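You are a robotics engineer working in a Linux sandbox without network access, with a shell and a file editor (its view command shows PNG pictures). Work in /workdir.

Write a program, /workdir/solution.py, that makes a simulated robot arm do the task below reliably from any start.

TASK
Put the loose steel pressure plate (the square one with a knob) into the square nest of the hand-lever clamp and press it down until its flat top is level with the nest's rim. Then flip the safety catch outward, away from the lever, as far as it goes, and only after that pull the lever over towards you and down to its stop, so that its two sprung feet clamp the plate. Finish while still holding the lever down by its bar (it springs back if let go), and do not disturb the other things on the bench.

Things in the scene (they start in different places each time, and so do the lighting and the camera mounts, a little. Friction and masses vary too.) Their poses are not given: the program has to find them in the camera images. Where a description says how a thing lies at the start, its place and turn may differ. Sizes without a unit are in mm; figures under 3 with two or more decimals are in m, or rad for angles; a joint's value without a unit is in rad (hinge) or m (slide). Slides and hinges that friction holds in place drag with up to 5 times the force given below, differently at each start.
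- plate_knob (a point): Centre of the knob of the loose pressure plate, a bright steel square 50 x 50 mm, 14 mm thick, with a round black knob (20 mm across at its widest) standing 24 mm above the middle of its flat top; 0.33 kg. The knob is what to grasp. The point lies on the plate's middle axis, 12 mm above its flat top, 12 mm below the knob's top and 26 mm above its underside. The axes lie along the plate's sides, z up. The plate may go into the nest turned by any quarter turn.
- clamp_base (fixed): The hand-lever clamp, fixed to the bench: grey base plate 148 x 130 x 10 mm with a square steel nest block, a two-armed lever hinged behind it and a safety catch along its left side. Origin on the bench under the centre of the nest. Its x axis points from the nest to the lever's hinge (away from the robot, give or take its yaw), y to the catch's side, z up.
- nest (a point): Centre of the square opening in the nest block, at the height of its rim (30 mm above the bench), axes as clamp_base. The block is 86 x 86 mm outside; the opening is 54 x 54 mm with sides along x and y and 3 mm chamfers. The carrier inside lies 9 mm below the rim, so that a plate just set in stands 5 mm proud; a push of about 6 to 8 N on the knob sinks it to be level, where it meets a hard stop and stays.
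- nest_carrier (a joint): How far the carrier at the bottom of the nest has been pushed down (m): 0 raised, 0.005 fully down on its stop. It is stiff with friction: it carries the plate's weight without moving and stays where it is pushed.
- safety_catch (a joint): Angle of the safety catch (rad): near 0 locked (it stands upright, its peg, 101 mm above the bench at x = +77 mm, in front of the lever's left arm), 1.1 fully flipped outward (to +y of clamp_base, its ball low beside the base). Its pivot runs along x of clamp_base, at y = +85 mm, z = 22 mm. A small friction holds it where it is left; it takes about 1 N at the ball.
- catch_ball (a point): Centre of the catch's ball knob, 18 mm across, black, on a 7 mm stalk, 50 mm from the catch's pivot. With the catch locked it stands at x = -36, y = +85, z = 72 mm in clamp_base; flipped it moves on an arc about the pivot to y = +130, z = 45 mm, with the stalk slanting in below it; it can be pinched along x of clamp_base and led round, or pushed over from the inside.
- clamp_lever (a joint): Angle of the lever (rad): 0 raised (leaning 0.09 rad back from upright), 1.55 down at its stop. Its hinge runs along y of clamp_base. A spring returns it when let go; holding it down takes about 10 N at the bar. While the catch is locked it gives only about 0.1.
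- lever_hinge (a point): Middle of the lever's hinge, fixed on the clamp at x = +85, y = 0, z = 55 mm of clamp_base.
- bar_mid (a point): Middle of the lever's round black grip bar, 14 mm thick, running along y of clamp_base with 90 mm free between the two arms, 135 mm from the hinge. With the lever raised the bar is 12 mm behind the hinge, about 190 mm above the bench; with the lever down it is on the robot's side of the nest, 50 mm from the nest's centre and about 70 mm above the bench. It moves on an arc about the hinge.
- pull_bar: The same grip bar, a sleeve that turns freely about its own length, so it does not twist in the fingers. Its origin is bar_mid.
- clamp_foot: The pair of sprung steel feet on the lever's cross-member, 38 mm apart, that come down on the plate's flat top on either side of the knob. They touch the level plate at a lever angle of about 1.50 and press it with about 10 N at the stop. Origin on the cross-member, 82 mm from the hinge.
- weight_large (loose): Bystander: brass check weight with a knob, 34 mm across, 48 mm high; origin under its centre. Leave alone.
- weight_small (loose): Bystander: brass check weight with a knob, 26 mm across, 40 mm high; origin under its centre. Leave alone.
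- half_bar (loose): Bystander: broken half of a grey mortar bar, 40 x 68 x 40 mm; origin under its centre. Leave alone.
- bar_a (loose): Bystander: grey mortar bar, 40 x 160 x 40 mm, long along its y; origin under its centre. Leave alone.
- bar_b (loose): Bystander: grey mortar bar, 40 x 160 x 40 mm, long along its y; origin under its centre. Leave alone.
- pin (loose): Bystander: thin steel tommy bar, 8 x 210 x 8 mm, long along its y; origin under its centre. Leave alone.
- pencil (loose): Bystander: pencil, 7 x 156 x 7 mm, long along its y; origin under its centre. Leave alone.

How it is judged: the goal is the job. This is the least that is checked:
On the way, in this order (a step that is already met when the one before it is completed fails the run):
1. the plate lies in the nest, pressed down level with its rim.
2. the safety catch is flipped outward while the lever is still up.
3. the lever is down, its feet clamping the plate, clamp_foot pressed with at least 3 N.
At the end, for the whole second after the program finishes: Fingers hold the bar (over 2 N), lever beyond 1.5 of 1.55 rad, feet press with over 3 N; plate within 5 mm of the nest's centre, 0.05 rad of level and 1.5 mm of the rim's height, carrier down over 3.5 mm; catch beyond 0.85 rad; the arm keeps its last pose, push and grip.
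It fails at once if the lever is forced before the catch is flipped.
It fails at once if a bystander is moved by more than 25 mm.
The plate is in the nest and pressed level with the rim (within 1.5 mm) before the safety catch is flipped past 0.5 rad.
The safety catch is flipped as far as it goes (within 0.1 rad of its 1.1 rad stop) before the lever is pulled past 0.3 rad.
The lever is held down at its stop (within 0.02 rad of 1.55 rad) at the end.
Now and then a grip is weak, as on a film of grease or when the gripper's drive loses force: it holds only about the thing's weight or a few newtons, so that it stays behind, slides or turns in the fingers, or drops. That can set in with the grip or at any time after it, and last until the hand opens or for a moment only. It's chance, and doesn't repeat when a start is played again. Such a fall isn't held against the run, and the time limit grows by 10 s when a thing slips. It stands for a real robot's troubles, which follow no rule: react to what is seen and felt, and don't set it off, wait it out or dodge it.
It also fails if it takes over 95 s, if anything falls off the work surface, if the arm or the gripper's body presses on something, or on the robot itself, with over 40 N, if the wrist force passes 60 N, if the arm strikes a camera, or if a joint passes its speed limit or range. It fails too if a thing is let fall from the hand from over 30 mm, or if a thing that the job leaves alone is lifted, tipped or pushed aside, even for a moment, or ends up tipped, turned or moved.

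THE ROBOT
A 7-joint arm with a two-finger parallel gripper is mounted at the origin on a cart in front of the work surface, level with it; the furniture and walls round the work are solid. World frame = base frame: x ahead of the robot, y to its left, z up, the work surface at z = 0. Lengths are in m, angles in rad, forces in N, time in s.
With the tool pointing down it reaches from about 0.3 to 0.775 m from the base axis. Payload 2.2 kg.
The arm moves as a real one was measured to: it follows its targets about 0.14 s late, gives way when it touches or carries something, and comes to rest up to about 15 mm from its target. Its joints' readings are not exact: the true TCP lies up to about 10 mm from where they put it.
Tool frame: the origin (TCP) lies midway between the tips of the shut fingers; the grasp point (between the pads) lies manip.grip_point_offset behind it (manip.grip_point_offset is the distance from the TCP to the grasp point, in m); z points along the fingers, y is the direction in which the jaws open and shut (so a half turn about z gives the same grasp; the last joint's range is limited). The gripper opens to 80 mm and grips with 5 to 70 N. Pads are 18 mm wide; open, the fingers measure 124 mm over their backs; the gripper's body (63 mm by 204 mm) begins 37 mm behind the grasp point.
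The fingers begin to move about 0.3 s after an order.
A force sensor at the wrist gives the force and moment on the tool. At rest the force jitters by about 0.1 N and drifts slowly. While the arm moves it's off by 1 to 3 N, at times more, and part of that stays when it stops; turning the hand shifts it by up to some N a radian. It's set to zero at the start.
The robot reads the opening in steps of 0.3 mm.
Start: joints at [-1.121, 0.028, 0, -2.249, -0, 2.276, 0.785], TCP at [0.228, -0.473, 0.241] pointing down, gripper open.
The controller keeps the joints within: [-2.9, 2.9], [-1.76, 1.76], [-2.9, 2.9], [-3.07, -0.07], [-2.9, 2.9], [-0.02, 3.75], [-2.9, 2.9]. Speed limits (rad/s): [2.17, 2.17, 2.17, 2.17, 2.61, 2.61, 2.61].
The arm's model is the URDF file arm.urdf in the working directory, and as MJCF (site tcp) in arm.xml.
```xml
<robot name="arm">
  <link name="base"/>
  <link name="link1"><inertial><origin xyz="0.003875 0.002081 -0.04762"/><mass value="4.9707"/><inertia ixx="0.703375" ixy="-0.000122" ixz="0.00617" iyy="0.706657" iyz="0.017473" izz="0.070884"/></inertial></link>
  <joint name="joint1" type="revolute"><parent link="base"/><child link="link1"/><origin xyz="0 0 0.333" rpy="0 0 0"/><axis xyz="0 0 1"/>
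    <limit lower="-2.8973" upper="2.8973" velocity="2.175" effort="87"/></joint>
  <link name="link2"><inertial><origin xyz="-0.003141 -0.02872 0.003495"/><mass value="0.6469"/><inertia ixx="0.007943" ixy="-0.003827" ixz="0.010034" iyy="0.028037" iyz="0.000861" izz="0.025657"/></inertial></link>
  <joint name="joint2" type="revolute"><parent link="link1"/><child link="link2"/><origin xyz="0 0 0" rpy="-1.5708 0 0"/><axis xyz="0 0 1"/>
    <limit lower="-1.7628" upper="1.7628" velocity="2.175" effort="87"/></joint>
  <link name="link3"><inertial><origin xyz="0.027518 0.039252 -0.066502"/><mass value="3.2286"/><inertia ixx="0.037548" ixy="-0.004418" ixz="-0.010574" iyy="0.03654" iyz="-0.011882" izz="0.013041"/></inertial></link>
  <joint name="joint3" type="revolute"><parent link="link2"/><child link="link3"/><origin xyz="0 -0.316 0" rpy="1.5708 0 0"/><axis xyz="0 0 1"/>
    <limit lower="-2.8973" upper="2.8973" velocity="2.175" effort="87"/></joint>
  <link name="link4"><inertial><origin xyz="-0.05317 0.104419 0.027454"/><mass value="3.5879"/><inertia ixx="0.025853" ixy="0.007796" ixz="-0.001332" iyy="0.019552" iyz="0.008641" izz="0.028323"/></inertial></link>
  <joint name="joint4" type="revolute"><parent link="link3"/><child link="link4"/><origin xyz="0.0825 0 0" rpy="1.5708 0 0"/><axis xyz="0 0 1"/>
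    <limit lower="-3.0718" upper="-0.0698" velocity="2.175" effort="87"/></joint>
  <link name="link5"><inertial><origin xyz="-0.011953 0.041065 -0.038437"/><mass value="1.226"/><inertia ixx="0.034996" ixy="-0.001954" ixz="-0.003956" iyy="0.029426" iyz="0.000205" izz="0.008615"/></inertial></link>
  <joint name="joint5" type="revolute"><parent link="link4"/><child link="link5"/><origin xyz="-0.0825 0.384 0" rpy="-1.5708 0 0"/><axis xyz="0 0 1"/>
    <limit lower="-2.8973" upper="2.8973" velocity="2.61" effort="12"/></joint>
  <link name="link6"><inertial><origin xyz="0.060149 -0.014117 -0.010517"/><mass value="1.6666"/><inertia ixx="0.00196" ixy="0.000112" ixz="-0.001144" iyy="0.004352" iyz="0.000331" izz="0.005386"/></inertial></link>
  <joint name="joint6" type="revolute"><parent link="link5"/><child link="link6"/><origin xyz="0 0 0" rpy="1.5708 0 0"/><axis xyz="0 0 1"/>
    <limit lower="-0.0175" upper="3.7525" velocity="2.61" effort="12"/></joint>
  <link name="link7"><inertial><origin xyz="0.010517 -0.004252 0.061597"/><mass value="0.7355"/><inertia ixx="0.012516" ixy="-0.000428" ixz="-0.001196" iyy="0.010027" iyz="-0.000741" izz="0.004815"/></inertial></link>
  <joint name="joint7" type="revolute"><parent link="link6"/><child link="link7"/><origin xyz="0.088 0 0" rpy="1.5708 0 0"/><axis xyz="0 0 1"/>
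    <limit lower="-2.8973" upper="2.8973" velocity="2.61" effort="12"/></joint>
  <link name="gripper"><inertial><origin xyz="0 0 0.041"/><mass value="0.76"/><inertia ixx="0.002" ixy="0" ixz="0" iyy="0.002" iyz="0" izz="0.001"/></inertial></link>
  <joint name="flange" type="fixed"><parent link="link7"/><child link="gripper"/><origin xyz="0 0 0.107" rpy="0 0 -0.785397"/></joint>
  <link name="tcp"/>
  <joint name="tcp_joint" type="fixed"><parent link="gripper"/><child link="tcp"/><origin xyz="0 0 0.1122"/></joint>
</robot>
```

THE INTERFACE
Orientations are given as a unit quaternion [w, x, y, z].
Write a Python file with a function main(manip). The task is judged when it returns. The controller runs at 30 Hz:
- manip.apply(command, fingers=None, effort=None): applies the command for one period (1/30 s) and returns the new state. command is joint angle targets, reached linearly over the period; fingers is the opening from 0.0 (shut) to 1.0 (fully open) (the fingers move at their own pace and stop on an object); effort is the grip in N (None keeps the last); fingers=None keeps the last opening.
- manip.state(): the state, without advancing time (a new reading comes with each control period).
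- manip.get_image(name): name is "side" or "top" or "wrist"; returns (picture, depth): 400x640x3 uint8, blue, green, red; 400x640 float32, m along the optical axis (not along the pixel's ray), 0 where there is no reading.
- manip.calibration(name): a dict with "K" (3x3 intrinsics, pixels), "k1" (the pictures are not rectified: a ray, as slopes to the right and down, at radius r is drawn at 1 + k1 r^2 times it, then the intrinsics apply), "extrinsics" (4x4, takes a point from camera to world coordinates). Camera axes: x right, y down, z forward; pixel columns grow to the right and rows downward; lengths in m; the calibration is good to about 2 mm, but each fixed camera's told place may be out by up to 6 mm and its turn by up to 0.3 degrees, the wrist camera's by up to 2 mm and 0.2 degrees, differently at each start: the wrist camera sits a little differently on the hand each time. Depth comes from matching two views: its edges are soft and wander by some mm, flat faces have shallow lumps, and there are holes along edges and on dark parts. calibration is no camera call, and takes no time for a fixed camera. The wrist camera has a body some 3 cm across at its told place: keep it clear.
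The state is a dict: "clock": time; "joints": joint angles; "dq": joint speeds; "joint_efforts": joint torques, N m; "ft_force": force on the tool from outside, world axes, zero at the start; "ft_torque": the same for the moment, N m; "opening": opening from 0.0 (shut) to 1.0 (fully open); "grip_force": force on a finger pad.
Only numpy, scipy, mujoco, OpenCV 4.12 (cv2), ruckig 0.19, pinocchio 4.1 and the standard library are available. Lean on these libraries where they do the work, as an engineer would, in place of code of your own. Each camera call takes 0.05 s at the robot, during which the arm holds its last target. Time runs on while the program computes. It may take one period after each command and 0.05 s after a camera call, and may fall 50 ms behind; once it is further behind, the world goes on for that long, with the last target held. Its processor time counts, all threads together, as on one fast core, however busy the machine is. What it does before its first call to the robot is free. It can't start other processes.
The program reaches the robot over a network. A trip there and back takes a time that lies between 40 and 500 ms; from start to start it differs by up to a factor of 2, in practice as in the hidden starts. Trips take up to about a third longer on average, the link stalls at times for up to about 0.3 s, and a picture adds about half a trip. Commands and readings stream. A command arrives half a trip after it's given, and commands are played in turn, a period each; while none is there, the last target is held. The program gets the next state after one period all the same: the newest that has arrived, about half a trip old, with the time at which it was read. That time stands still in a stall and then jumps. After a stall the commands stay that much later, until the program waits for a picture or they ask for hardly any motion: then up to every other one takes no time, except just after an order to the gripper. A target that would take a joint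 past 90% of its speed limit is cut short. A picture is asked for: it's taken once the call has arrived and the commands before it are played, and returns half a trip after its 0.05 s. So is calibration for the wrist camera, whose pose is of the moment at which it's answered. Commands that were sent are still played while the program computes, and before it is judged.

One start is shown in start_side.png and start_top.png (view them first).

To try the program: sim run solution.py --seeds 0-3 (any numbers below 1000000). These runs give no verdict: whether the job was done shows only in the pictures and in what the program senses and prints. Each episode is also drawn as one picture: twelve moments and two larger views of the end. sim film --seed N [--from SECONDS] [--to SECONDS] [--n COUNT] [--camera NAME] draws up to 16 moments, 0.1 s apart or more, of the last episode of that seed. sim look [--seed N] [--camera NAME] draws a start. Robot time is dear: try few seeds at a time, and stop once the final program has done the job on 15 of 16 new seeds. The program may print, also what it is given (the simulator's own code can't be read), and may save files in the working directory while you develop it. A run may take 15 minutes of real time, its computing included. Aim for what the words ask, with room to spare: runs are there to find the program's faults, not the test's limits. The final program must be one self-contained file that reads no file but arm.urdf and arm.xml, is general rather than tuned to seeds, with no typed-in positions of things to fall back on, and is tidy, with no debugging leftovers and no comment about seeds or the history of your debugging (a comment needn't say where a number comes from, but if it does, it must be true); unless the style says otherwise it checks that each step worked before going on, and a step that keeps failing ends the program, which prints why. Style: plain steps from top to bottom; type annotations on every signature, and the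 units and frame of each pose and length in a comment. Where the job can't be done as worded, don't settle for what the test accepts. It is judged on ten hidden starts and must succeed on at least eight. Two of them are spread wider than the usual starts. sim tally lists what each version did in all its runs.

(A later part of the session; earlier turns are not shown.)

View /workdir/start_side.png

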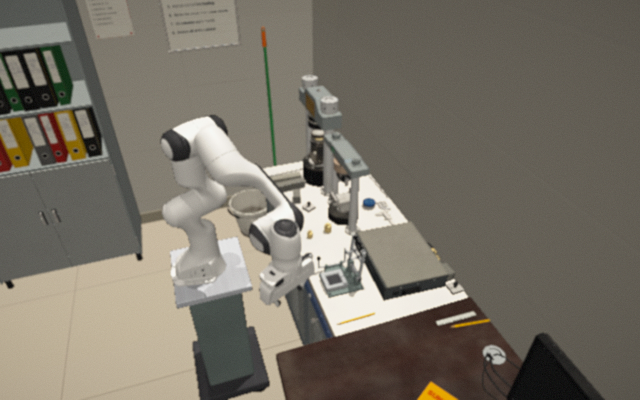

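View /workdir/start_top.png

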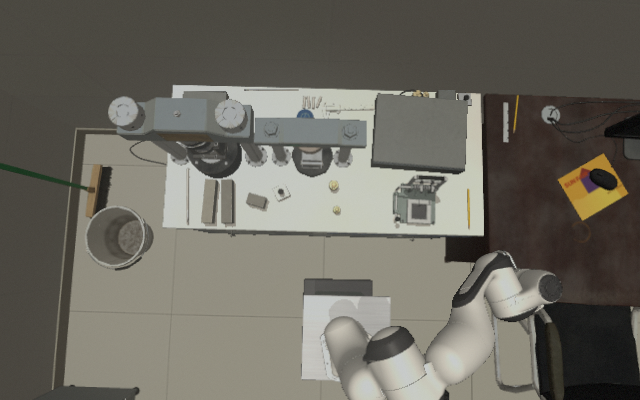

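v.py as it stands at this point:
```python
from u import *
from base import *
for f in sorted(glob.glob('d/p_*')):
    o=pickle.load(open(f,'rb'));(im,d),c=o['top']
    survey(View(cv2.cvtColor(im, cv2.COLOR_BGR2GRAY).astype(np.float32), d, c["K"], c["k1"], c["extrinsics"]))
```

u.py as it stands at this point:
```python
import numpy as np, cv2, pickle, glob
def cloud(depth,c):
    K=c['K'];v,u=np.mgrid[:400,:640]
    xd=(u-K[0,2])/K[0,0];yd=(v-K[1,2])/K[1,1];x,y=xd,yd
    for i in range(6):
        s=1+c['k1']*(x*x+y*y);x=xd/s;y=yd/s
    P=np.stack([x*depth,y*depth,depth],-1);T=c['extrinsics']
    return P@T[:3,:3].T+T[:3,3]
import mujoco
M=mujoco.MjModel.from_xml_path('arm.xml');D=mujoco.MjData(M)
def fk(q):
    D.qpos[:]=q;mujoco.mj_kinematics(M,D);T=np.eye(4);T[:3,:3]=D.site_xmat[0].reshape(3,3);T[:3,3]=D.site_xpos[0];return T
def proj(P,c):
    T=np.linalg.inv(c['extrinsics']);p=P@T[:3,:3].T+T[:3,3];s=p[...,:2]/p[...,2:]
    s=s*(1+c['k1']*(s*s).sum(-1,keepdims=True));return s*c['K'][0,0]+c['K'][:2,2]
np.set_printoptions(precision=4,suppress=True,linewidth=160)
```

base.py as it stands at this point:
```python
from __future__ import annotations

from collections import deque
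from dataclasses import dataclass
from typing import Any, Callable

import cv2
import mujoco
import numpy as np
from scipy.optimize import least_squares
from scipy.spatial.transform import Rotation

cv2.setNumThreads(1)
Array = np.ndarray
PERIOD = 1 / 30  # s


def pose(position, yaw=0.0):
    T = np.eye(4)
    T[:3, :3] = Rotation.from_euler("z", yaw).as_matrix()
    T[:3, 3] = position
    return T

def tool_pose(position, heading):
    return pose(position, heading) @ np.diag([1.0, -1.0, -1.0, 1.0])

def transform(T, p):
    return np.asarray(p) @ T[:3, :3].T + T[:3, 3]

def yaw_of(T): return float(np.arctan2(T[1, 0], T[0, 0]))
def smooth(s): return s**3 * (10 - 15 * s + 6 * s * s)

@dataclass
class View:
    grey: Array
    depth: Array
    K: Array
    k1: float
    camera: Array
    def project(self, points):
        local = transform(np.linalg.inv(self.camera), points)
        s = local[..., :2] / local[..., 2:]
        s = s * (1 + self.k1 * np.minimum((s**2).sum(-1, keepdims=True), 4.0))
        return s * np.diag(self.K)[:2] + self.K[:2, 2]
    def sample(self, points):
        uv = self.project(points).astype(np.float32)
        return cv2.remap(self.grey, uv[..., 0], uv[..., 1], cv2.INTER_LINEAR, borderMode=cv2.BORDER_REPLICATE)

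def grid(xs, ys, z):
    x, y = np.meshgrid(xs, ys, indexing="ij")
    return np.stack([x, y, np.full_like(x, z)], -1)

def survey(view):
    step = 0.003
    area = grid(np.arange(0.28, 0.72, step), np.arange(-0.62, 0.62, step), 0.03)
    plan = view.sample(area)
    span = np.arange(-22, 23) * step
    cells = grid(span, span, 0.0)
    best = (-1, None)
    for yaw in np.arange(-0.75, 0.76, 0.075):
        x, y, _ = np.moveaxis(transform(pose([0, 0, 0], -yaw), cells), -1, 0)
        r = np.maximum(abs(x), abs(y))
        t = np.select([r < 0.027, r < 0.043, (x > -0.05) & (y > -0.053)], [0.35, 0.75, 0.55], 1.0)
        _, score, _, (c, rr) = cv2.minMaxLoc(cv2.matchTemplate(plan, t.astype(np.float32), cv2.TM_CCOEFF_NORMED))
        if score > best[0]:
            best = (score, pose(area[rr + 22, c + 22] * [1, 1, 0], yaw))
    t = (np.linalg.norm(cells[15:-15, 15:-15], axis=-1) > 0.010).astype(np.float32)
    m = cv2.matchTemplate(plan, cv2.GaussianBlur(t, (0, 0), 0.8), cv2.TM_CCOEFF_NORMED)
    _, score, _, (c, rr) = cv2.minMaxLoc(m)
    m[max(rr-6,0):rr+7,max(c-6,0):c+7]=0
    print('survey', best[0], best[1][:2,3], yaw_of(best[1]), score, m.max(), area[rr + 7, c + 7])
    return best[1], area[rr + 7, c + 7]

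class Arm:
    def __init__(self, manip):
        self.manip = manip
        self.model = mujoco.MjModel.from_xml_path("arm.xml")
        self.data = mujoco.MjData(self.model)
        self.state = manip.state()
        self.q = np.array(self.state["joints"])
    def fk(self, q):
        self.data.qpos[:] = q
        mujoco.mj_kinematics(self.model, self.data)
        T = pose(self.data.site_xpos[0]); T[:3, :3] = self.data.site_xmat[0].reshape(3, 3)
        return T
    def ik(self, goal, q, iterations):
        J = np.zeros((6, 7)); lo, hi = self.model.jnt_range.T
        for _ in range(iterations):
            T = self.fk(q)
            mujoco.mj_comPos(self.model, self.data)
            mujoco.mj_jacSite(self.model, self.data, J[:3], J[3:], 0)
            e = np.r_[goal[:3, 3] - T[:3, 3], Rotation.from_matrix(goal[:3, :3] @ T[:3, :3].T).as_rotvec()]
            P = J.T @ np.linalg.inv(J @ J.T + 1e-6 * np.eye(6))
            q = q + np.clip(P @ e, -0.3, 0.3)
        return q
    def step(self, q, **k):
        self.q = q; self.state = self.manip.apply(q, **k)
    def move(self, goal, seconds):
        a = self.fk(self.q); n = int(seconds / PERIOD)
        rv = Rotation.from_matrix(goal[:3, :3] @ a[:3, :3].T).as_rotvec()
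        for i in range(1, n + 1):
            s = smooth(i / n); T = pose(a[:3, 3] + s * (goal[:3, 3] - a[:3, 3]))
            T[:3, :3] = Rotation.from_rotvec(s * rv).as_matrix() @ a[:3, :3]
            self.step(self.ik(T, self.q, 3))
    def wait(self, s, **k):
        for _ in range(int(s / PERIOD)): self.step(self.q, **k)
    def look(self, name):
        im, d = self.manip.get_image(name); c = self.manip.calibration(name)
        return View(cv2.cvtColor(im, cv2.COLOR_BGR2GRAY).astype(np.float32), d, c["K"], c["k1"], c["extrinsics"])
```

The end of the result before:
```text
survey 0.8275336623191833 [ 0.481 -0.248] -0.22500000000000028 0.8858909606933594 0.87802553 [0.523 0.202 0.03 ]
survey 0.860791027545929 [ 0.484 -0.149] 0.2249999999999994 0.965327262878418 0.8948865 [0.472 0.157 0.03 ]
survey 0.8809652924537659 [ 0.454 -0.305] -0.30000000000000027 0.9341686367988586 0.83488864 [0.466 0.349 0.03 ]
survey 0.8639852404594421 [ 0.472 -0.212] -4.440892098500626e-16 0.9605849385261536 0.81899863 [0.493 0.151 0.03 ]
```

```bash
cd /workdir; sed -i 's|^    _, score, _, (c, rr) = cv2.minMaxLoc(m)|    m[np.linalg.norm(area[7:-7,7:-7]-best[1][:3,3],axis=-1)<.13]=0\n&|' base.py; python v.py; cat base.py e1.py rec.py > t.py; sim run t.py --seeds 0-1; ls pics d
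cat > show.py <<'E'
from u import *
import sys
o=pickle.load(open(sys.argv[1],'rb'));rows=[]
for i in o['ims']:
    if i['n']!='wrist':continue
    P=cloud(i['d'],i['c']);h=cv2.applyColorMap(np.clip((P[...,2]+.01)/.06*255,0,255).astype('u1'),cv2.COLORMAP_TURBO);h[i['d']==0]=0
    rows.append(np.hstack([i['im'],h]))
cv2.imwrite(sys.argv[2],np.vstack(rows))
E
python show.py d/r_310412.pkl a.png;python show.py d/r_310188.pkl b.png
```

View /workdir/a.png

View /workdir/b.png

```text
survey 0.8275336623191833 [ 0.481 -0.248] -0.22500000000000028 0.8858909606933594 0.87802553 [0.523 0.202 0.03 ]
survey 0.860791027545929 [ 0.484 -0.149] 0.2249999999999994 0.965327262878418 0.8948865 [0.472 0.157 0.03 ]
survey 0.8809652924537659 [ 0.454 -0.305] -0.30000000000000027 0.9341686367988586 0.83488864 [0.466 0.349 0.03 ]
survey 0.8639852404594421 [ 0.472 -0.212] -4.440892098500626e-16 0.9605849385261536 0.79185927 [0.493 0.151 0.03 ]
seed 0: ran (19.05 s)
  peaks (forces smoothed over 0.04 s; joint_speed as a share of its limit): {'wrist_N': 1.8, 'joint_speed': 0.56}
  printed:
    survey 0.8809652924537659 [ 0.454 -0.305] -0.30000000000000027 0.9341686367988586 0.83488864 [0.466 0.349 0.03 ]
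    log d/r_310412.pkl
seed 1: ran (19.08 s)
  peaks (forces smoothed over 0.04 s; joint_speed as a share of its limit): {'wrist_N': 0.94, 'joint_speed': 0.57}
  printed:
    survey 0.860791027545929 [ 0.484 -0.149] 0.2249999999999994 0.965327262878418 0.8948865 [0.472 0.157 0.03 ]
    log d/r_310188.pkl
seed 0 drawn, picture: /workdir/pics/film_6_0.png
seed 1 drawn, picture: /workdir/pics/film_6_1.png
2 run
d:
p_296460.pkl
p_310188.pkl
p_310412.pkl
p_311710.pkl
r_310188.pkl
r_310412.pkl

pics:
film_6_0.png
film_6_1.png
look_1.png
```

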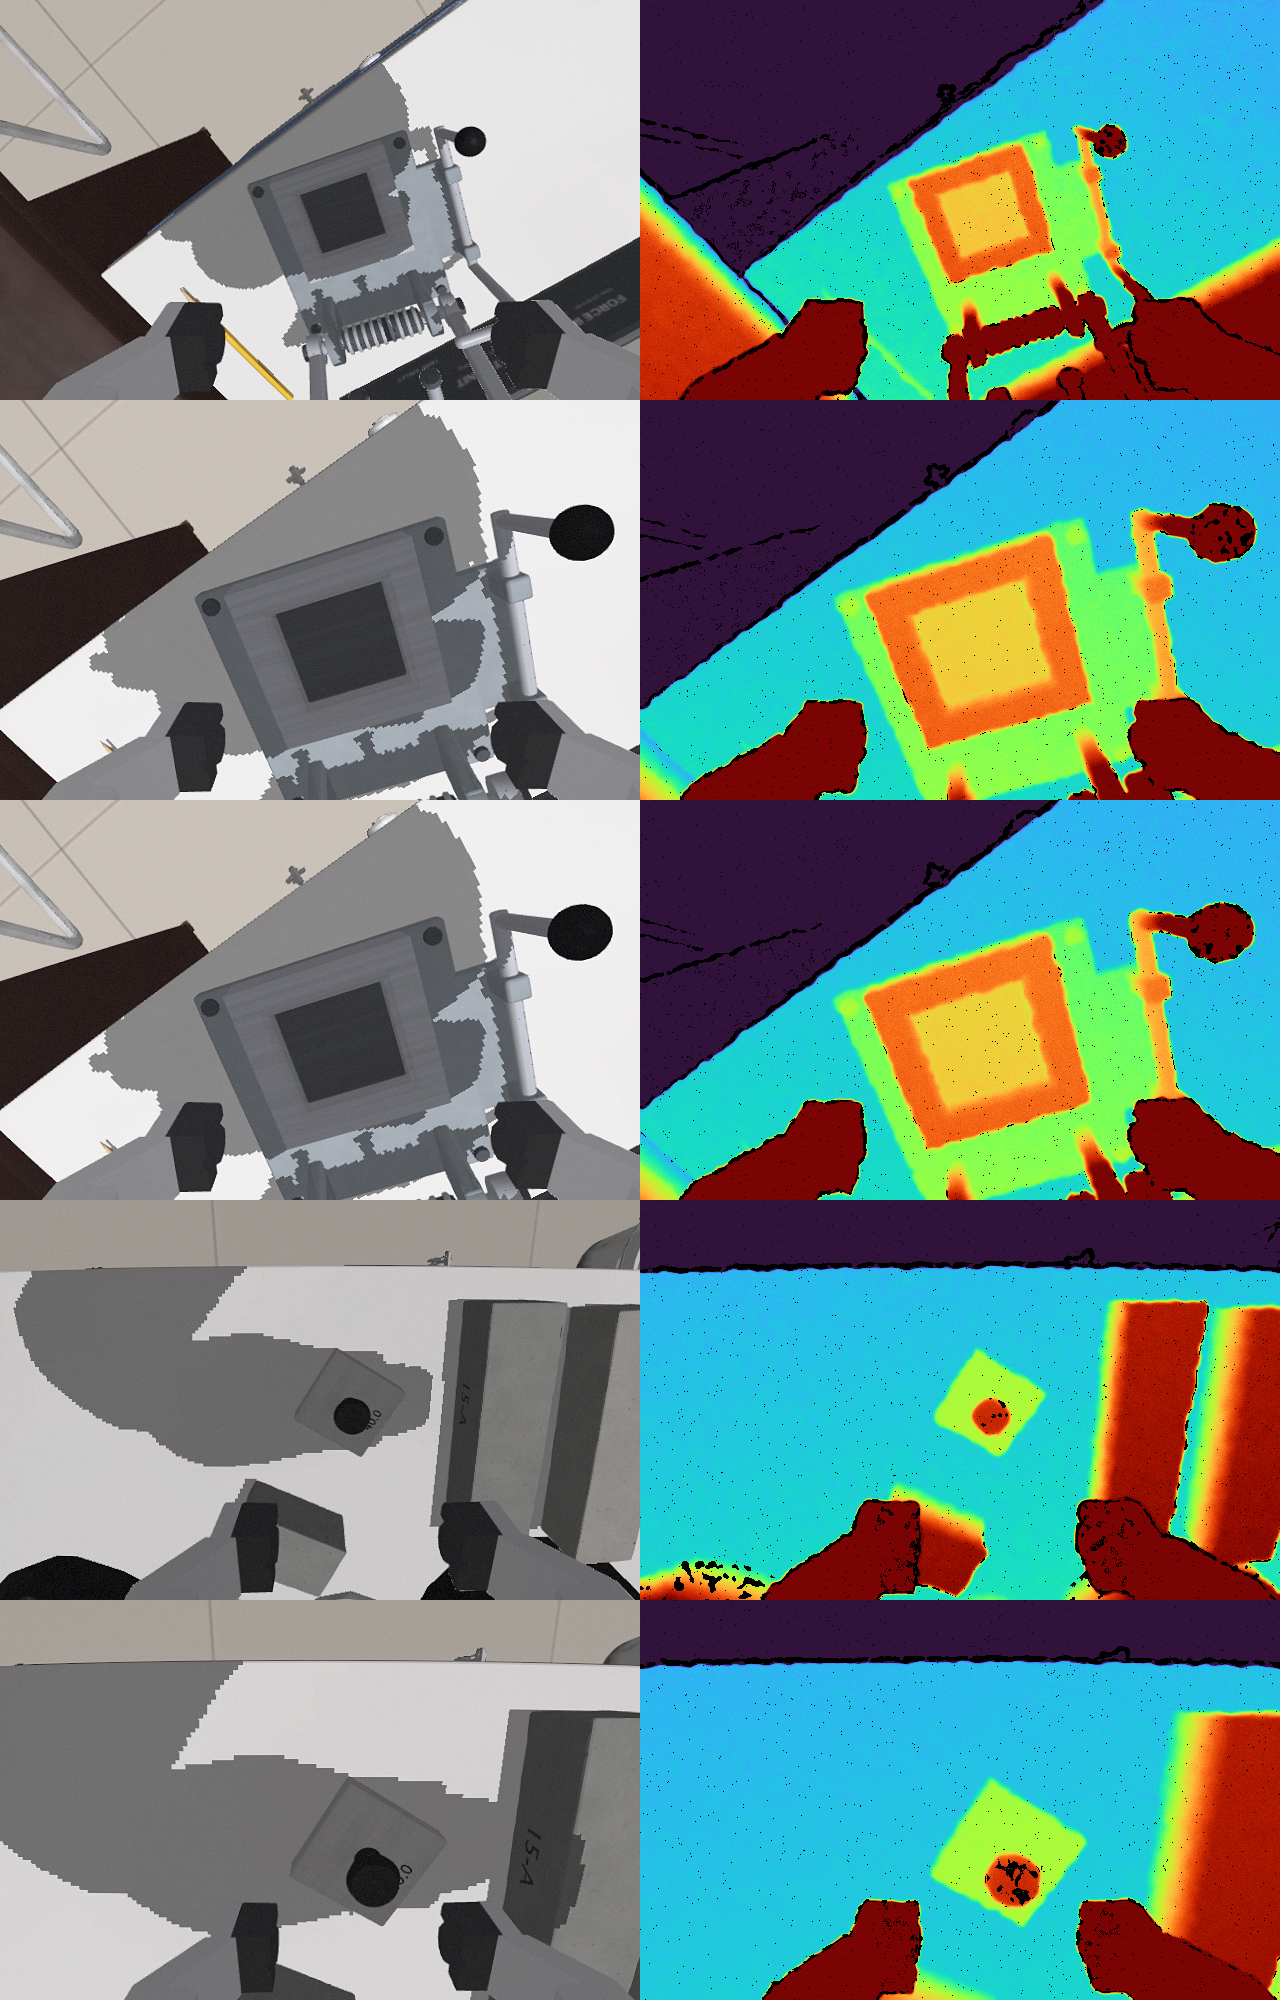

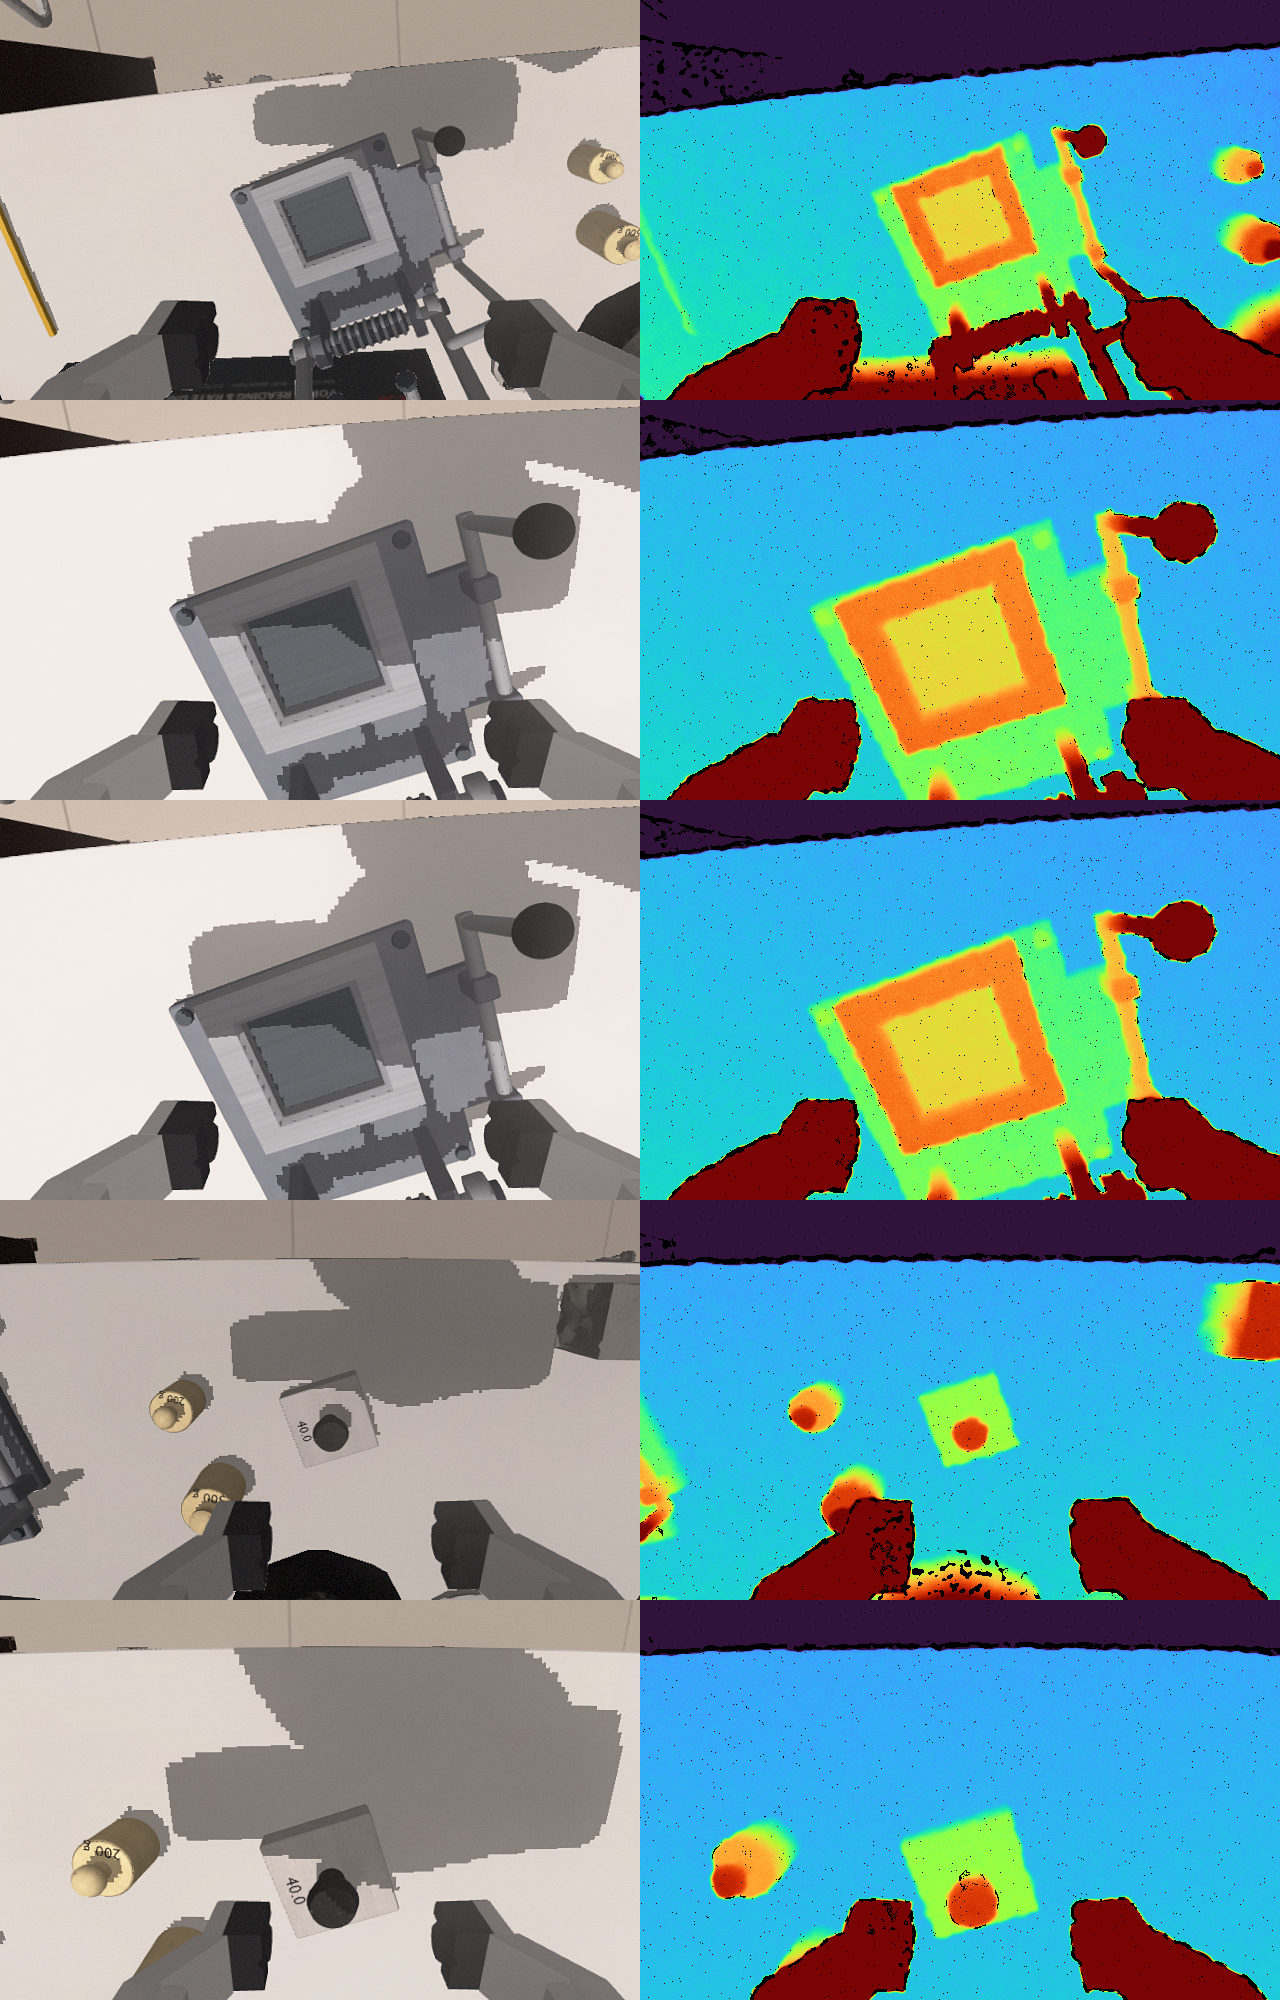

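```bash
cd /workdir; python -c "import matplotlib; print(matplotlib.__version__)"; cat > v.py <<'E'
from u import *
from scipy.spatial.transform import Rotation as R
for f in ('d/r_310412.pkl','d/r_310188.pkl'):
    o=pickle.load(open(f,'rb'))
    for k,i in enumerate(o['ims'][1:]):
        P=cloud(i['d'],i['c']);Q=P[(i['d']>0)&(abs(P[...,2]-.005)<.012)];S=Q
        for t in (.004,.002,.001,.001):
            co=np.linalg.lstsq(np.c_[S[:,:2],np.ones(len(S))],S[:,2],rcond=None)[0];r=Q[:,2]-Q[:,:2]@co[:2]-co[2];S=Q[abs(r)<t]
        T=fk(i['s']['joints']);h=P[...,2]-P[...,:2]@co[:2]-co[2];H=.03 if k<3 else .014
        m=(abs(h-H)<.002)&(np.linalg.norm(P[...,:2]-T[:2,3],axis=-1)<.09)&(i['d']>0)
        n,l,st,_=cv2.connectedComponentsWithStats(m.astype('u1'));m=l==1+st[1:,4].argmax()
        rc=cv2.minAreaRect((P[m][:,:2]*1000).astype('f4'))
        print(k,co[:2],round(T[:2,3]@co[:2]+co[2],4),np.median(h[m]).round(4),np.r_[rc[0],rc[1],rc[2]].round(1),(np.linalg.inv(T)@i['c']['extrinsics'])[:3,3])
    rr=np.linalg.norm(P[...,:2]*1000-rc[0],axis=-1)
    for z in range(15,40):
        m=(abs(h*1000-z)<.5)&(rr<16)&(i['d']>0)
        if m.any():print(z,m.sum(),np.percentile(rr[m],[10,50,90]).round(1),end=';')
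    print()
    for q,_,s in o['log'][::12]:
        A,B=fk(q),fk(s['joints']);print(round(s['clock'],2),A[:3,3].round(3),((B-A)[:3,3]*1000).round(1),(1000*(s['joints']-q)).round(1),s['ft_force'].round(1))
E
python v.py
```

View /workdir/pics/film_6_1.png

```text
0 [ 0.0107 -0.0144] 0.007 0.03 [ 459.  -305.3   86.1   87.6   74.6] [ 0.0681 -0.0101 -0.092 ]
1 [ 0.012  -0.0132] 0.0065 0.03 [ 459.2 -304.9   86.5   87.7   73.7] [ 0.0681 -0.0101 -0.092 ]
2 [ 0.0118 -0.0132] 0.0065 0.03 [ 459.5 -304.9   86.6   87.7   73.7] [ 0.0681 -0.0101 -0.092 ]
3 [0.0168 0.0047] 0.0067 0.0142 [469.5 354.5  50.4  50.6  58.8] [ 0.0681 -0.0101 -0.092 ]
4 [0.0161 0.0056] 0.0063 0.0142 [468.7 355.   50.6  50.7  58.5] [ 0.0681 -0.0101 -0.092 ]
15 707 [ 7.4 12.1 15.3];16 96 [ 5.6 10.2 14.9];17 35 [ 5.7  7.8 13.2];18 37 [ 5.7  8.7 14.7];19 28 [ 6.   8.7 14.4];20 20 [ 6.5  9.1 14.8];21 24 [ 6.6  8.6 13.9];22 26 [ 7.3 11.3 15.6];23 33 [ 7.7 10.4 14. ];24 21 [ 7.8 11.7 13.9];25 32 [ 8.3  9.8 15.4];26 32 [ 8.6 11.5 15.1];27 28 [ 8.9 10.5 14.5];28 30 [ 9.3 10.  13.5];29 40 [ 9.5 10.2 12. ];30 60 [ 9.8 10.4 11.8];31 56 [ 9.8 10.3 10.9];32 65 [ 9.8 10.3 10.9];33 96 [ 9.4 10.1 10.8];34 146 [ 8.8  9.8 10.6];35 155 [ 7.1  9.2 10.1];36 389 [4.8 7.2 9.3];37 485 [2.8 5.4 7.7];38 97 [1.8 3.9 6.5];39 4 [1.8 2.4 4.5];
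0.16 [ 0.228 -0.473  0.241] [-0. -0. -0.] [-0.   0.  -0.   0.   0.   0.   0.1] [-0.1  0.1 -0.2]
0.56 [ 0.238 -0.46   0.243] [ -8.6 -12.   -2. ] [-12.4  22.  -12.7  21.6   0.1   0.4 110.6] [-0.7  0.1 -0.2]
0.96 [ 0.274 -0.413  0.251] [-22.2 -41.5 -12.6] [-48.6  89.7 -30.9  74.4  -5.7   7.5 327.4] [-3.6 -0.8 -0.3]
1.36 [ 0.322 -0.35   0.262] [-23.5 -48.1 -13. ] [-74.1  86.2 -24.   62.  -20.1  17.5 395.8] [-8.  -1.1 -0.8]
1.76 [ 0.354 -0.308  0.269] [-11.1 -28.9  -8.9] [-48.6  49.1  -8.   29.2 -22.6  15.3 248.4] [-10.4  -7.   -0.5]
2.16 [ 0.36 -0.3   0.27] [ 3.4 -8.3 -5.5] [ -6.2  33.3   1.9  21.1 -21.3   8.8  55.7] [-10.4 -10.1  -0.3]
2.56 [ 0.364 -0.3    0.266] [ 0.3 -6.7 -1.7] [-11.7  17.6   5.4  15.4 -18.2  -1.6  89.1] [-10.2 -11.1   0.1]
2.96 [ 0.381 -0.3    0.25 ] [-12.5  -1.4  12.5] [-29.5 -42.5  13.9 -10.4  -7.1 -36.  231.7] [ -9.8 -12.6   0.4]
3.36 [ 0.406 -0.299  0.227] [-20.3   4.6  14.4] [-27.7 -77.5  11.2 -49.9   8.2 -26.2 298.7] [ -7.1 -16.3  -0.6]
3.75 [ 0.427 -0.299  0.208] [-17.9   5.3  10.9] [ -7.7 -66.6  -6.5 -51.4  24.2 -15.3 230.5] [ -2.6 -17.3  -0.7]
4.16 [ 0.435 -0.299  0.2  ] [-9.3  4.6  2.7] [ -0.9 -30.3  -4.5 -30.5  20.3  -3.4  73.6] [  0.6 -17.9  -0.7]
4.56 [ 0.435 -0.299  0.2  ] [-5.5  4.2  0.1] [ -0.8 -16.3  -0.7 -20.2  15.6  -0.8   9.7] [  1.3 -16.8  -0.4]
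4.96 [ 0.435 -0.299  0.2  ] [-5.4  4.2  0.2] [ -0.8 -16.3  -0.6 -19.9  15.1  -0.8   7.4] [  1.  -16.9  -0.4]
5.6 [ 0.435 -0.299  0.2  ] [-5.4  4.2  0.2] [ -0.8 -16.4  -0.6 -19.9  15.1  -0.8   7.3] [  0.9 -17.2  -0.5]
6.0 [ 0.44  -0.301  0.175] [-9.2  5.  22.4] [ -4.8 -68.2   1.4 -22.2  27.5 -47.1  -6.2] [  1.5 -16.6   0.5]
6.4 [ 0.451 -0.304  0.117] [-12.7   6.4  33.9] [ -17.3 -105.8   14.   -46.4   40.9  -57.1  -38.9] [  1.  -16.9  -0.7]
6.8 [ 0.454 -0.305  0.1  ] [-6.7  5.7  2.4] [-14.1 -22.   13.3 -26.5  24.3  -2.8 -29.5] [  1.2 -16.9  -1. ]
7.2 [ 0.454 -0.305  0.1  ] [-3.7  4.  -0.1] [-12.2  -9.1  11.6 -15.   22.8   0.4 -28.5] [  1.3 -16.6  -0.4]
7.6 [ 0.454 -0.305  0.1  ] [-3.6  4.  -0.1] [-12.1  -9.1  11.7 -14.9  22.8   0.4 -28.4] [  1.3 -16.8  -0.4]
8.23 [ 0.453 -0.303  0.1  ] [-2.4  1.7 -0.1] [-13.3  -4.1  10.8  -6.5  22.6  -3.  -30.5] [  1.4 -16.8  -0.2]
8.63 [ 0.453 -0.302  0.1  ] [-1.6  2.6 -0.1] [-11.   -3.7  10.8  -5.8  22.6  -3.2 -28.4] [  1.4 -16.9  -0.6]
9.03 [ 0.453 -0.302  0.1  ] [-1.5  2.5 -0.1] [-11.   -3.6  10.7  -5.7  22.6  -3.3 -28.4] [  1.4 -16.8  -0.3]
9.43 [ 0.451 -0.3    0.1  ] [ 0.1  0.6 -0.1] [-11.1   1.7   9.8   3.2  22.3  -6.9 -29.3] [  1.4 -17.   -0.4]
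9.83 [ 0.451 -0.3    0.1  ] [ 0.4  1.  -0.1] [-10.2   1.7   9.8   3.2  22.3  -6.9 -28.5] [  1.2 -17.1  -0.3]
10.23 [ 0.454 -0.305  0.1  ] [-2.   5.6 -0.1] [ -7.7  -8.2  11.5 -13.5  22.7  -0.1 -24. ] [  1.3 -16.9  -0.4]
10.63 [ 0.454 -0.305  0.1  ] [-3.3  4.5 -0.2] [ -7.5  -9.1   8.5 -14.9  22.4   0.4 -23.7] [  1.3 -16.9  -0.2]
11.28 [ 0.454 -0.305  0.1  ] [-3.3  4.5 -0.2] [ -7.5  -9.    8.5 -14.9  22.3   0.5 -23.7] [  1.1 -16.8  -0.4]
11.67 [ 0.447 -0.303  0.126] [  4.8   1.6 -25.6] [ 3.6 65.1 -0.6 13.8  3.3 47.4 -6.6] [  1.2 -17.1  -0.5]
12.07 [ 0.436 -0.299  0.168] [ 13.9  -4.7 -27.5] [ 16.6  90.9  -9.7  43.6 -26.9  44.2  20.9] [  1.7 -16.7  -0.2]
12.47 [ 0.435 -0.291  0.17 ] [  7.4 -10.9  -3.5] [ 10.1  36.3 -16.6  39.9 -22.8  -1.3  17. ] [  1.1 -16.7   0.4]
12.88 [ 0.441 -0.179  0.164] [  3.8 -84.5  -5.6] [-78.5 120.7 -70.7 150.4 -33.2 -47.2 -66.2] [  1.1 -18.3  -0.3]
13.28 [0.451 0.045 0.154] [   9.3 -122.7   -1.3] [-138.8   44.8 -132.3   56.2   -4.   -30.1 -170.3] [  2.8 -15.9  -1.6]
13.67 [0.462 0.257 0.144] [ -11.5 -103.6   10.6] [-147.4 -192.1  -27.5 -189.1  159.2   54.5 -197. ] [  4.3 -14.3   0.1]
14.07 [0.466 0.346 0.14 ] [-12.4 -32.6   8.9] [ -62.6 -106.6   16.1 -121.3   58.    51.9  -47.8] [  5.7 -12.3   0.7]
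14.47 [0.466 0.349 0.14 ] [-4.  -2.4 -0.8] [-11.1 -11.3   5.  -22.6  22.5  19.5 -24.5] [  5.7 -13.8  -0.4]
14.88 [0.466 0.349 0.14 ] [-2.8 -3.  -0.7] [-11.1 -10.7   3.4 -20.6  21.9  18.5 -24.5] [  5.4 -13.8  -0.4]
15.51 [0.466 0.349 0.14 ] [-2.8 -3.  -0.7] [-11.1 -10.7   3.5 -20.6  22.   18.4 -24.5] [  5.4 -13.9  -0.5]
15.91 [0.466 0.349 0.114] [-2.7 -4.5 22.8] [-33.9 -59.2  32.8 -21.1  57.3 -27.2 -50.7] [  5.7 -13.2   0.1]
16.31 [0.466 0.349 0.072] [-4.3 -6.8 21.1] [-34.1 -60.5  32.4 -32.5  49.1 -27.6 -45.6] [  5.4 -14.4  -0.3]
16.71 [0.466 0.349 0.07 ] [-4.2 -5.4 -0.7] [-14.   -8.4   6.3 -17.3  22.8   0.1 -30.2] [  5.5 -13.5  -0.4]
17.11 [0.466 0.349 0.07 ] [-3.1 -4.3  0.4] [-12.9  -8.4   6.3 -14.3  22.8   0.1 -30. ] [  5.5 -13.8  -0.2]
0 [ 0.0147 -0.0092] 0.0052 0.03 [ 491.9 -160.8   87.6   85.4   17. ] [ 0.0681 -0.0101 -0.092 ]
1 [ 0.0158 -0.0075] 0.005 0.0301 [ 492.  -159.9   88.5   87.1   16.5] [ 0.0681 -0.0101 -0.092 ]
2 [ 0.0158 -0.0074] 0.005 0.0301 [ 492.2 -160.1   87.9   87.4   16.3] [ 0.0681 -0.0101 -0.092 ]
3 [0.0171 0.0008] 0.0048 0.0142 [485.7 149.3  51.3  49.2  19.4] [ 0.0681 -0.0101 -0.092 ]
4 [0.0172 0.0023] 0.0046 0.0143 [485.5 149.6  51.6  49.5  17.6] [ 0.0681 -0.0101 -0.092 ]
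15 790 [ 7.7 12.4 15.3];16 116 [ 5.9  9.5 14.5];17 41 [ 5.3  7.1 13.5];18 32 [ 5.6  7.9 14.2];19 25 [ 5.7  7.7 11.1];20 19 [ 6.1  8.  11.8];21 25 [ 6.3  7.6 11.5];22 28 [ 6.7  8.4 15. ];23 21 [ 7.3 10.  12.8];24 31 [ 7.9  9.1 12.3];25 27 [ 7.9  9.  15.5];26 32 [ 8.8 11.  15.3];27 32 [ 8.7  9.7 13.6];28 37 [ 9.2  9.6 12.6];29 31 [ 9.3  9.8 12.7];30 39 [ 9.5  9.9 11.3];31 60 [ 9.4 10.1 11.1];32 70 [ 9.4 10.2 10.7];33 98 [ 9.1  9.9 10.7];34 106 [ 8.6  9.8 10.7];35 150 [ 7.7  9.3 10.2];36 435 [4.6 7.4 9.5];37 654 [2.9 5.8 8.5];38 200 [1.4 3.8 7.7];39 13 [1.4 2.4 5.7];
0.16 [ 0.228 -0.473  0.241] [-0. -0. -0.] [-0.   0.  -0.   0.  -0.  -0.   0.1] [ 0.   0.1 -0.1]
0.57 [ 0.238 -0.46   0.243] [ -7.8 -11.6  -2.1] [-12.1  22.  -11.3  21.6   0.1   0.4 102.8] [0.2 0.2 0.4]
0.97 [ 0.274 -0.413  0.251] [-18.9 -38.2 -12.4] [-44.   86.  -26.9  70.4  -5.7   7.5 292.5] [ 1.6  1.2 -0.4]
1.36 [ 0.322 -0.35   0.262] [-20.4 -44.  -12.2] [-67.2  80.7 -20.7  58.  -20.1  16.2 359.3] [2.8 5.2 0.3]
1.77 [ 0.354 -0.308  0.269] [ -8.3 -25.   -8.2] [-40.8  46.   -5.8  27.6 -22.   14.  213.6] [0.5 9.5 0.2]
2.16 [ 0.36 -0.3   0.27] [ 3.8 -7.8 -5.5] [ -5.1  33.1   2.1  21.  -21.3   8.6  49.6] [-0.3 10.2 -0.2]
2.56 [ 0.366 -0.292  0.266] [ -1.1 -14.2  -1.9] [-20.1  29.1  -0.4  27.  -21.5  -2.4 102.8] [-1.  10.1 -0.2]
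2.96 [ 0.389 -0.259  0.25 ] [-14.1 -27.    8.1] [-54.3   6.4  -6.4  33.1 -19.8 -39.5 279.5] [-3.3  9.8  0.3]
3.36 [ 0.424 -0.21   0.227] [-21.9 -29.8  16.9] [-61.2 -41.5 -13.3   4.2 -12.2 -49.  365.2] [-7.  10.   0.1]
3.77 [ 0.453 -0.17   0.208] [-17.6 -19.6  11.6] [-34.3 -45.7 -15.7 -17.5   2.1 -30.  268.9] [-8.4  7.7 -0.3]
4.17 [ 0.464 -0.154  0.2  ] [-11.   -3.4   2.7] [ -9.1 -29.6  -4.8 -26.4  11.3  -5.9  91.2] [-9.4  5.   0. ]
4.57 [ 0.465 -0.153  0.2  ] [-6.5  1.5  0.3] [ -2.8 -17.    0.8 -18.7  11.7  -2.   11.4] [-9.2  4.1  0.1]
4.97 [ 0.465 -0.153  0.2  ] [-6.3  1.5  0.4] [ -2.8 -17.    0.8 -18.4  11.7  -2.    8.2] [-9.4  4.  -0. ]
5.62 [ 0.465 -0.153  0.2  ] [-6.3  1.5  0.4] [ -2.8 -17.1   0.8 -18.4  11.7  -2.    8.1] [-9.3  4.   0.2]
6.02 [ 0.469 -0.152  0.175] [-9.9  0.2 22.6] [ -6.  -72.1   0.1 -17.5  33.7 -53.3 -14.3] [-9.4  4.4  0.5]
6.42 [ 0.481 -0.15   0.117] [-12.6  -1.2  34.8] [ -20.1 -111.5   14.5  -36.8   57.3  -68.   -58.4] [-9.1  4.1  0.5]
6.81 [ 0.484 -0.149  0.1  ] [-8.   2.6  3.5] [-16.3 -24.7  15.  -25.2  26.9  -5.3 -32.1] [-9.1  4.3 -0.8]
7.21 [ 0.484 -0.149  0.1  ] [-4.6  1.8  0.2] [-13.4  -9.   12.  -13.3  23.5  -0.8 -29.6] [-9.3  3.7  0.2]
7.62 [ 0.484 -0.149  0.1  ] [-4.5  1.8  0.2] [-13.3  -9.   12.  -13.2  23.5  -0.8 -29.5] [-9.4  4.   0.1]
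8.25 [ 0.482 -0.148  0.1  ] [-2.3  0.5  0.2] [-13.4  -3.6  11.   -4.4  22.5  -4.3 -30.1] [-9.3  3.7  0.1]
8.65 [ 0.482 -0.147  0.1  ] [-1.9  0.9  0.2] [-12.3  -3.1  11.   -3.7  22.4  -4.6 -29.2] [-9.3  3.9  0.1]
9.04 [ 0.482 -0.147  0.1  ] [-1.9  0.9  0.2] [-12.3  -3.1  10.9  -3.6  22.4  -4.6 -29.2] [-9.4  3.8  0.2]
9.44 [ 0.479 -0.146  0.1  ] [ 0.5 -0.3  0.2] [-11.9   2.7   9.9   5.7  21.2  -8.2 -29.4] [-9.5  3.9  0.2]
9.85 [ 0.479 -0.146  0.1  ] [ 0.6 -0.1  0.2] [-11.4   2.7   9.9   5.7  21.2  -8.2 -29. ] [-9.5  3.9  0.3]
10.24 [ 0.484 -0.149  0.1  ] [-3.8  2.7  0.2] [-11.2  -8.1  11.9 -11.7  23.3  -1.4 -27.7] [-9.3  3.9  0.4]
10.65 [ 0.484 -0.149  0.1  ] [-4.4  2.2  0.1] [-11.1  -9.   10.7 -13.2  23.4  -0.8 -27.5] [-9.2  4.   0.4]
11.29 [ 0.484 -0.149  0.1  ] [-4.4  2.2  0.1] [-11.1  -8.9  10.7 -13.2  23.3  -0.8 -27.5] [-8.9  3.9  0.4]
11.69 [ 0.477 -0.151  0.126] [  4.1   3.4 -25.3] [  5.6  70.   -3.4  12.3 -12.7  52.8   5.5] [-9.3  3.9 -0.5]
12.09 [ 0.465 -0.153  0.168] [ 13.8   1.7 -29.5] [ 21.7  99.5 -12.7  36.9 -44.5  55.2  47.1] [-8.6  4.1 -0.3]
12.49 [ 0.465 -0.149  0.17 ] [ 8.7 -3.5 -3.4] [ 16.7  30.6 -16.6  28.8 -24.5   2.9  23.9] [-9.4  4.2  0.8]
12.88 [ 0.466 -0.096  0.164] [  5.2 -42.9  -3. ] [-39.2  50.  -44.3  59.2 -22.  -21.2 -67.3] [-8.9  3.   0.3]
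13.29 [0.468 0.011 0.154] [  6.7 -63.9  -0.9] [ -75.    31.   -60.6   42.4   -4.6  -27.1 -134.7] [-8.7  4.   0.2]
13.69 [0.471 0.113 0.144] [  0.1 -48.7   6.3] [ -62.9  -40.1  -35.4  -23.8   55.9  -15.6 -140.2] [-8.6  3.6 -0.1]
14.09 [0.472 0.155 0.14 ] [ -8.1 -17.3   4.6] [-21.2 -46.9  -5.2 -41.8  39.4   0.6 -61. ] [-9.1  4.3  0.5]
14.48 [0.472 0.157 0.14 ] [-4.7 -3.9  0.9] [ -3.1 -16.8  -1.8 -17.4  24.4   0.9 -30.9] [-9.3  3.6 -0.1]
14.89 [0.472 0.157 0.14 ] [-4.5 -3.8  0.9] [ -3.1 -16.1  -1.8 -16.6  24.4   0.9 -30.9] [-9.1  3.6 -0. ]
15.53 [0.472 0.157 0.14 ] [-4.5 -3.8  0.9] [ -3.1 -16.2  -1.8 -16.6  24.4   0.9 -30.9] [-9.1  3.6  0. ]
15.93 [0.472 0.157 0.114] [-4.5 -3.8 25.4] [-22.  -79.9  27.  -16.   80.3 -55.  -70. ] [-9.2  3.5  0.8]
16.33 [0.472 0.157 0.072] [-4.2 -4.4 28.3] [-43.6 -87.5  50.4 -28.3  74.9 -51.4 -66.6] [-8.9  3.5  0.5]
16.73 [0.472 0.157 0.07 ] [-5.6 -3.5 -0.2] [-15.9  -9.2  10.7 -16.   24.1  -1.5 -31.9] [-9.2  3.6 -0. ]
17.13 [0.472 0.157 0.07 ] [-3.8 -2.5  0.6] [-13.9  -8.2  10.  -11.8  23.9  -1.5 -31.2] [-9.3  3.4  0.3]
Traceback (most recent call last):
  File "<string>", line 1, in <module>
    import matplotlib; print(matplotlib.__version__)
    ^^^^^^^^^^^^^^^^^
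ModuleNotFoundError: No module named 'matplotlib'
```

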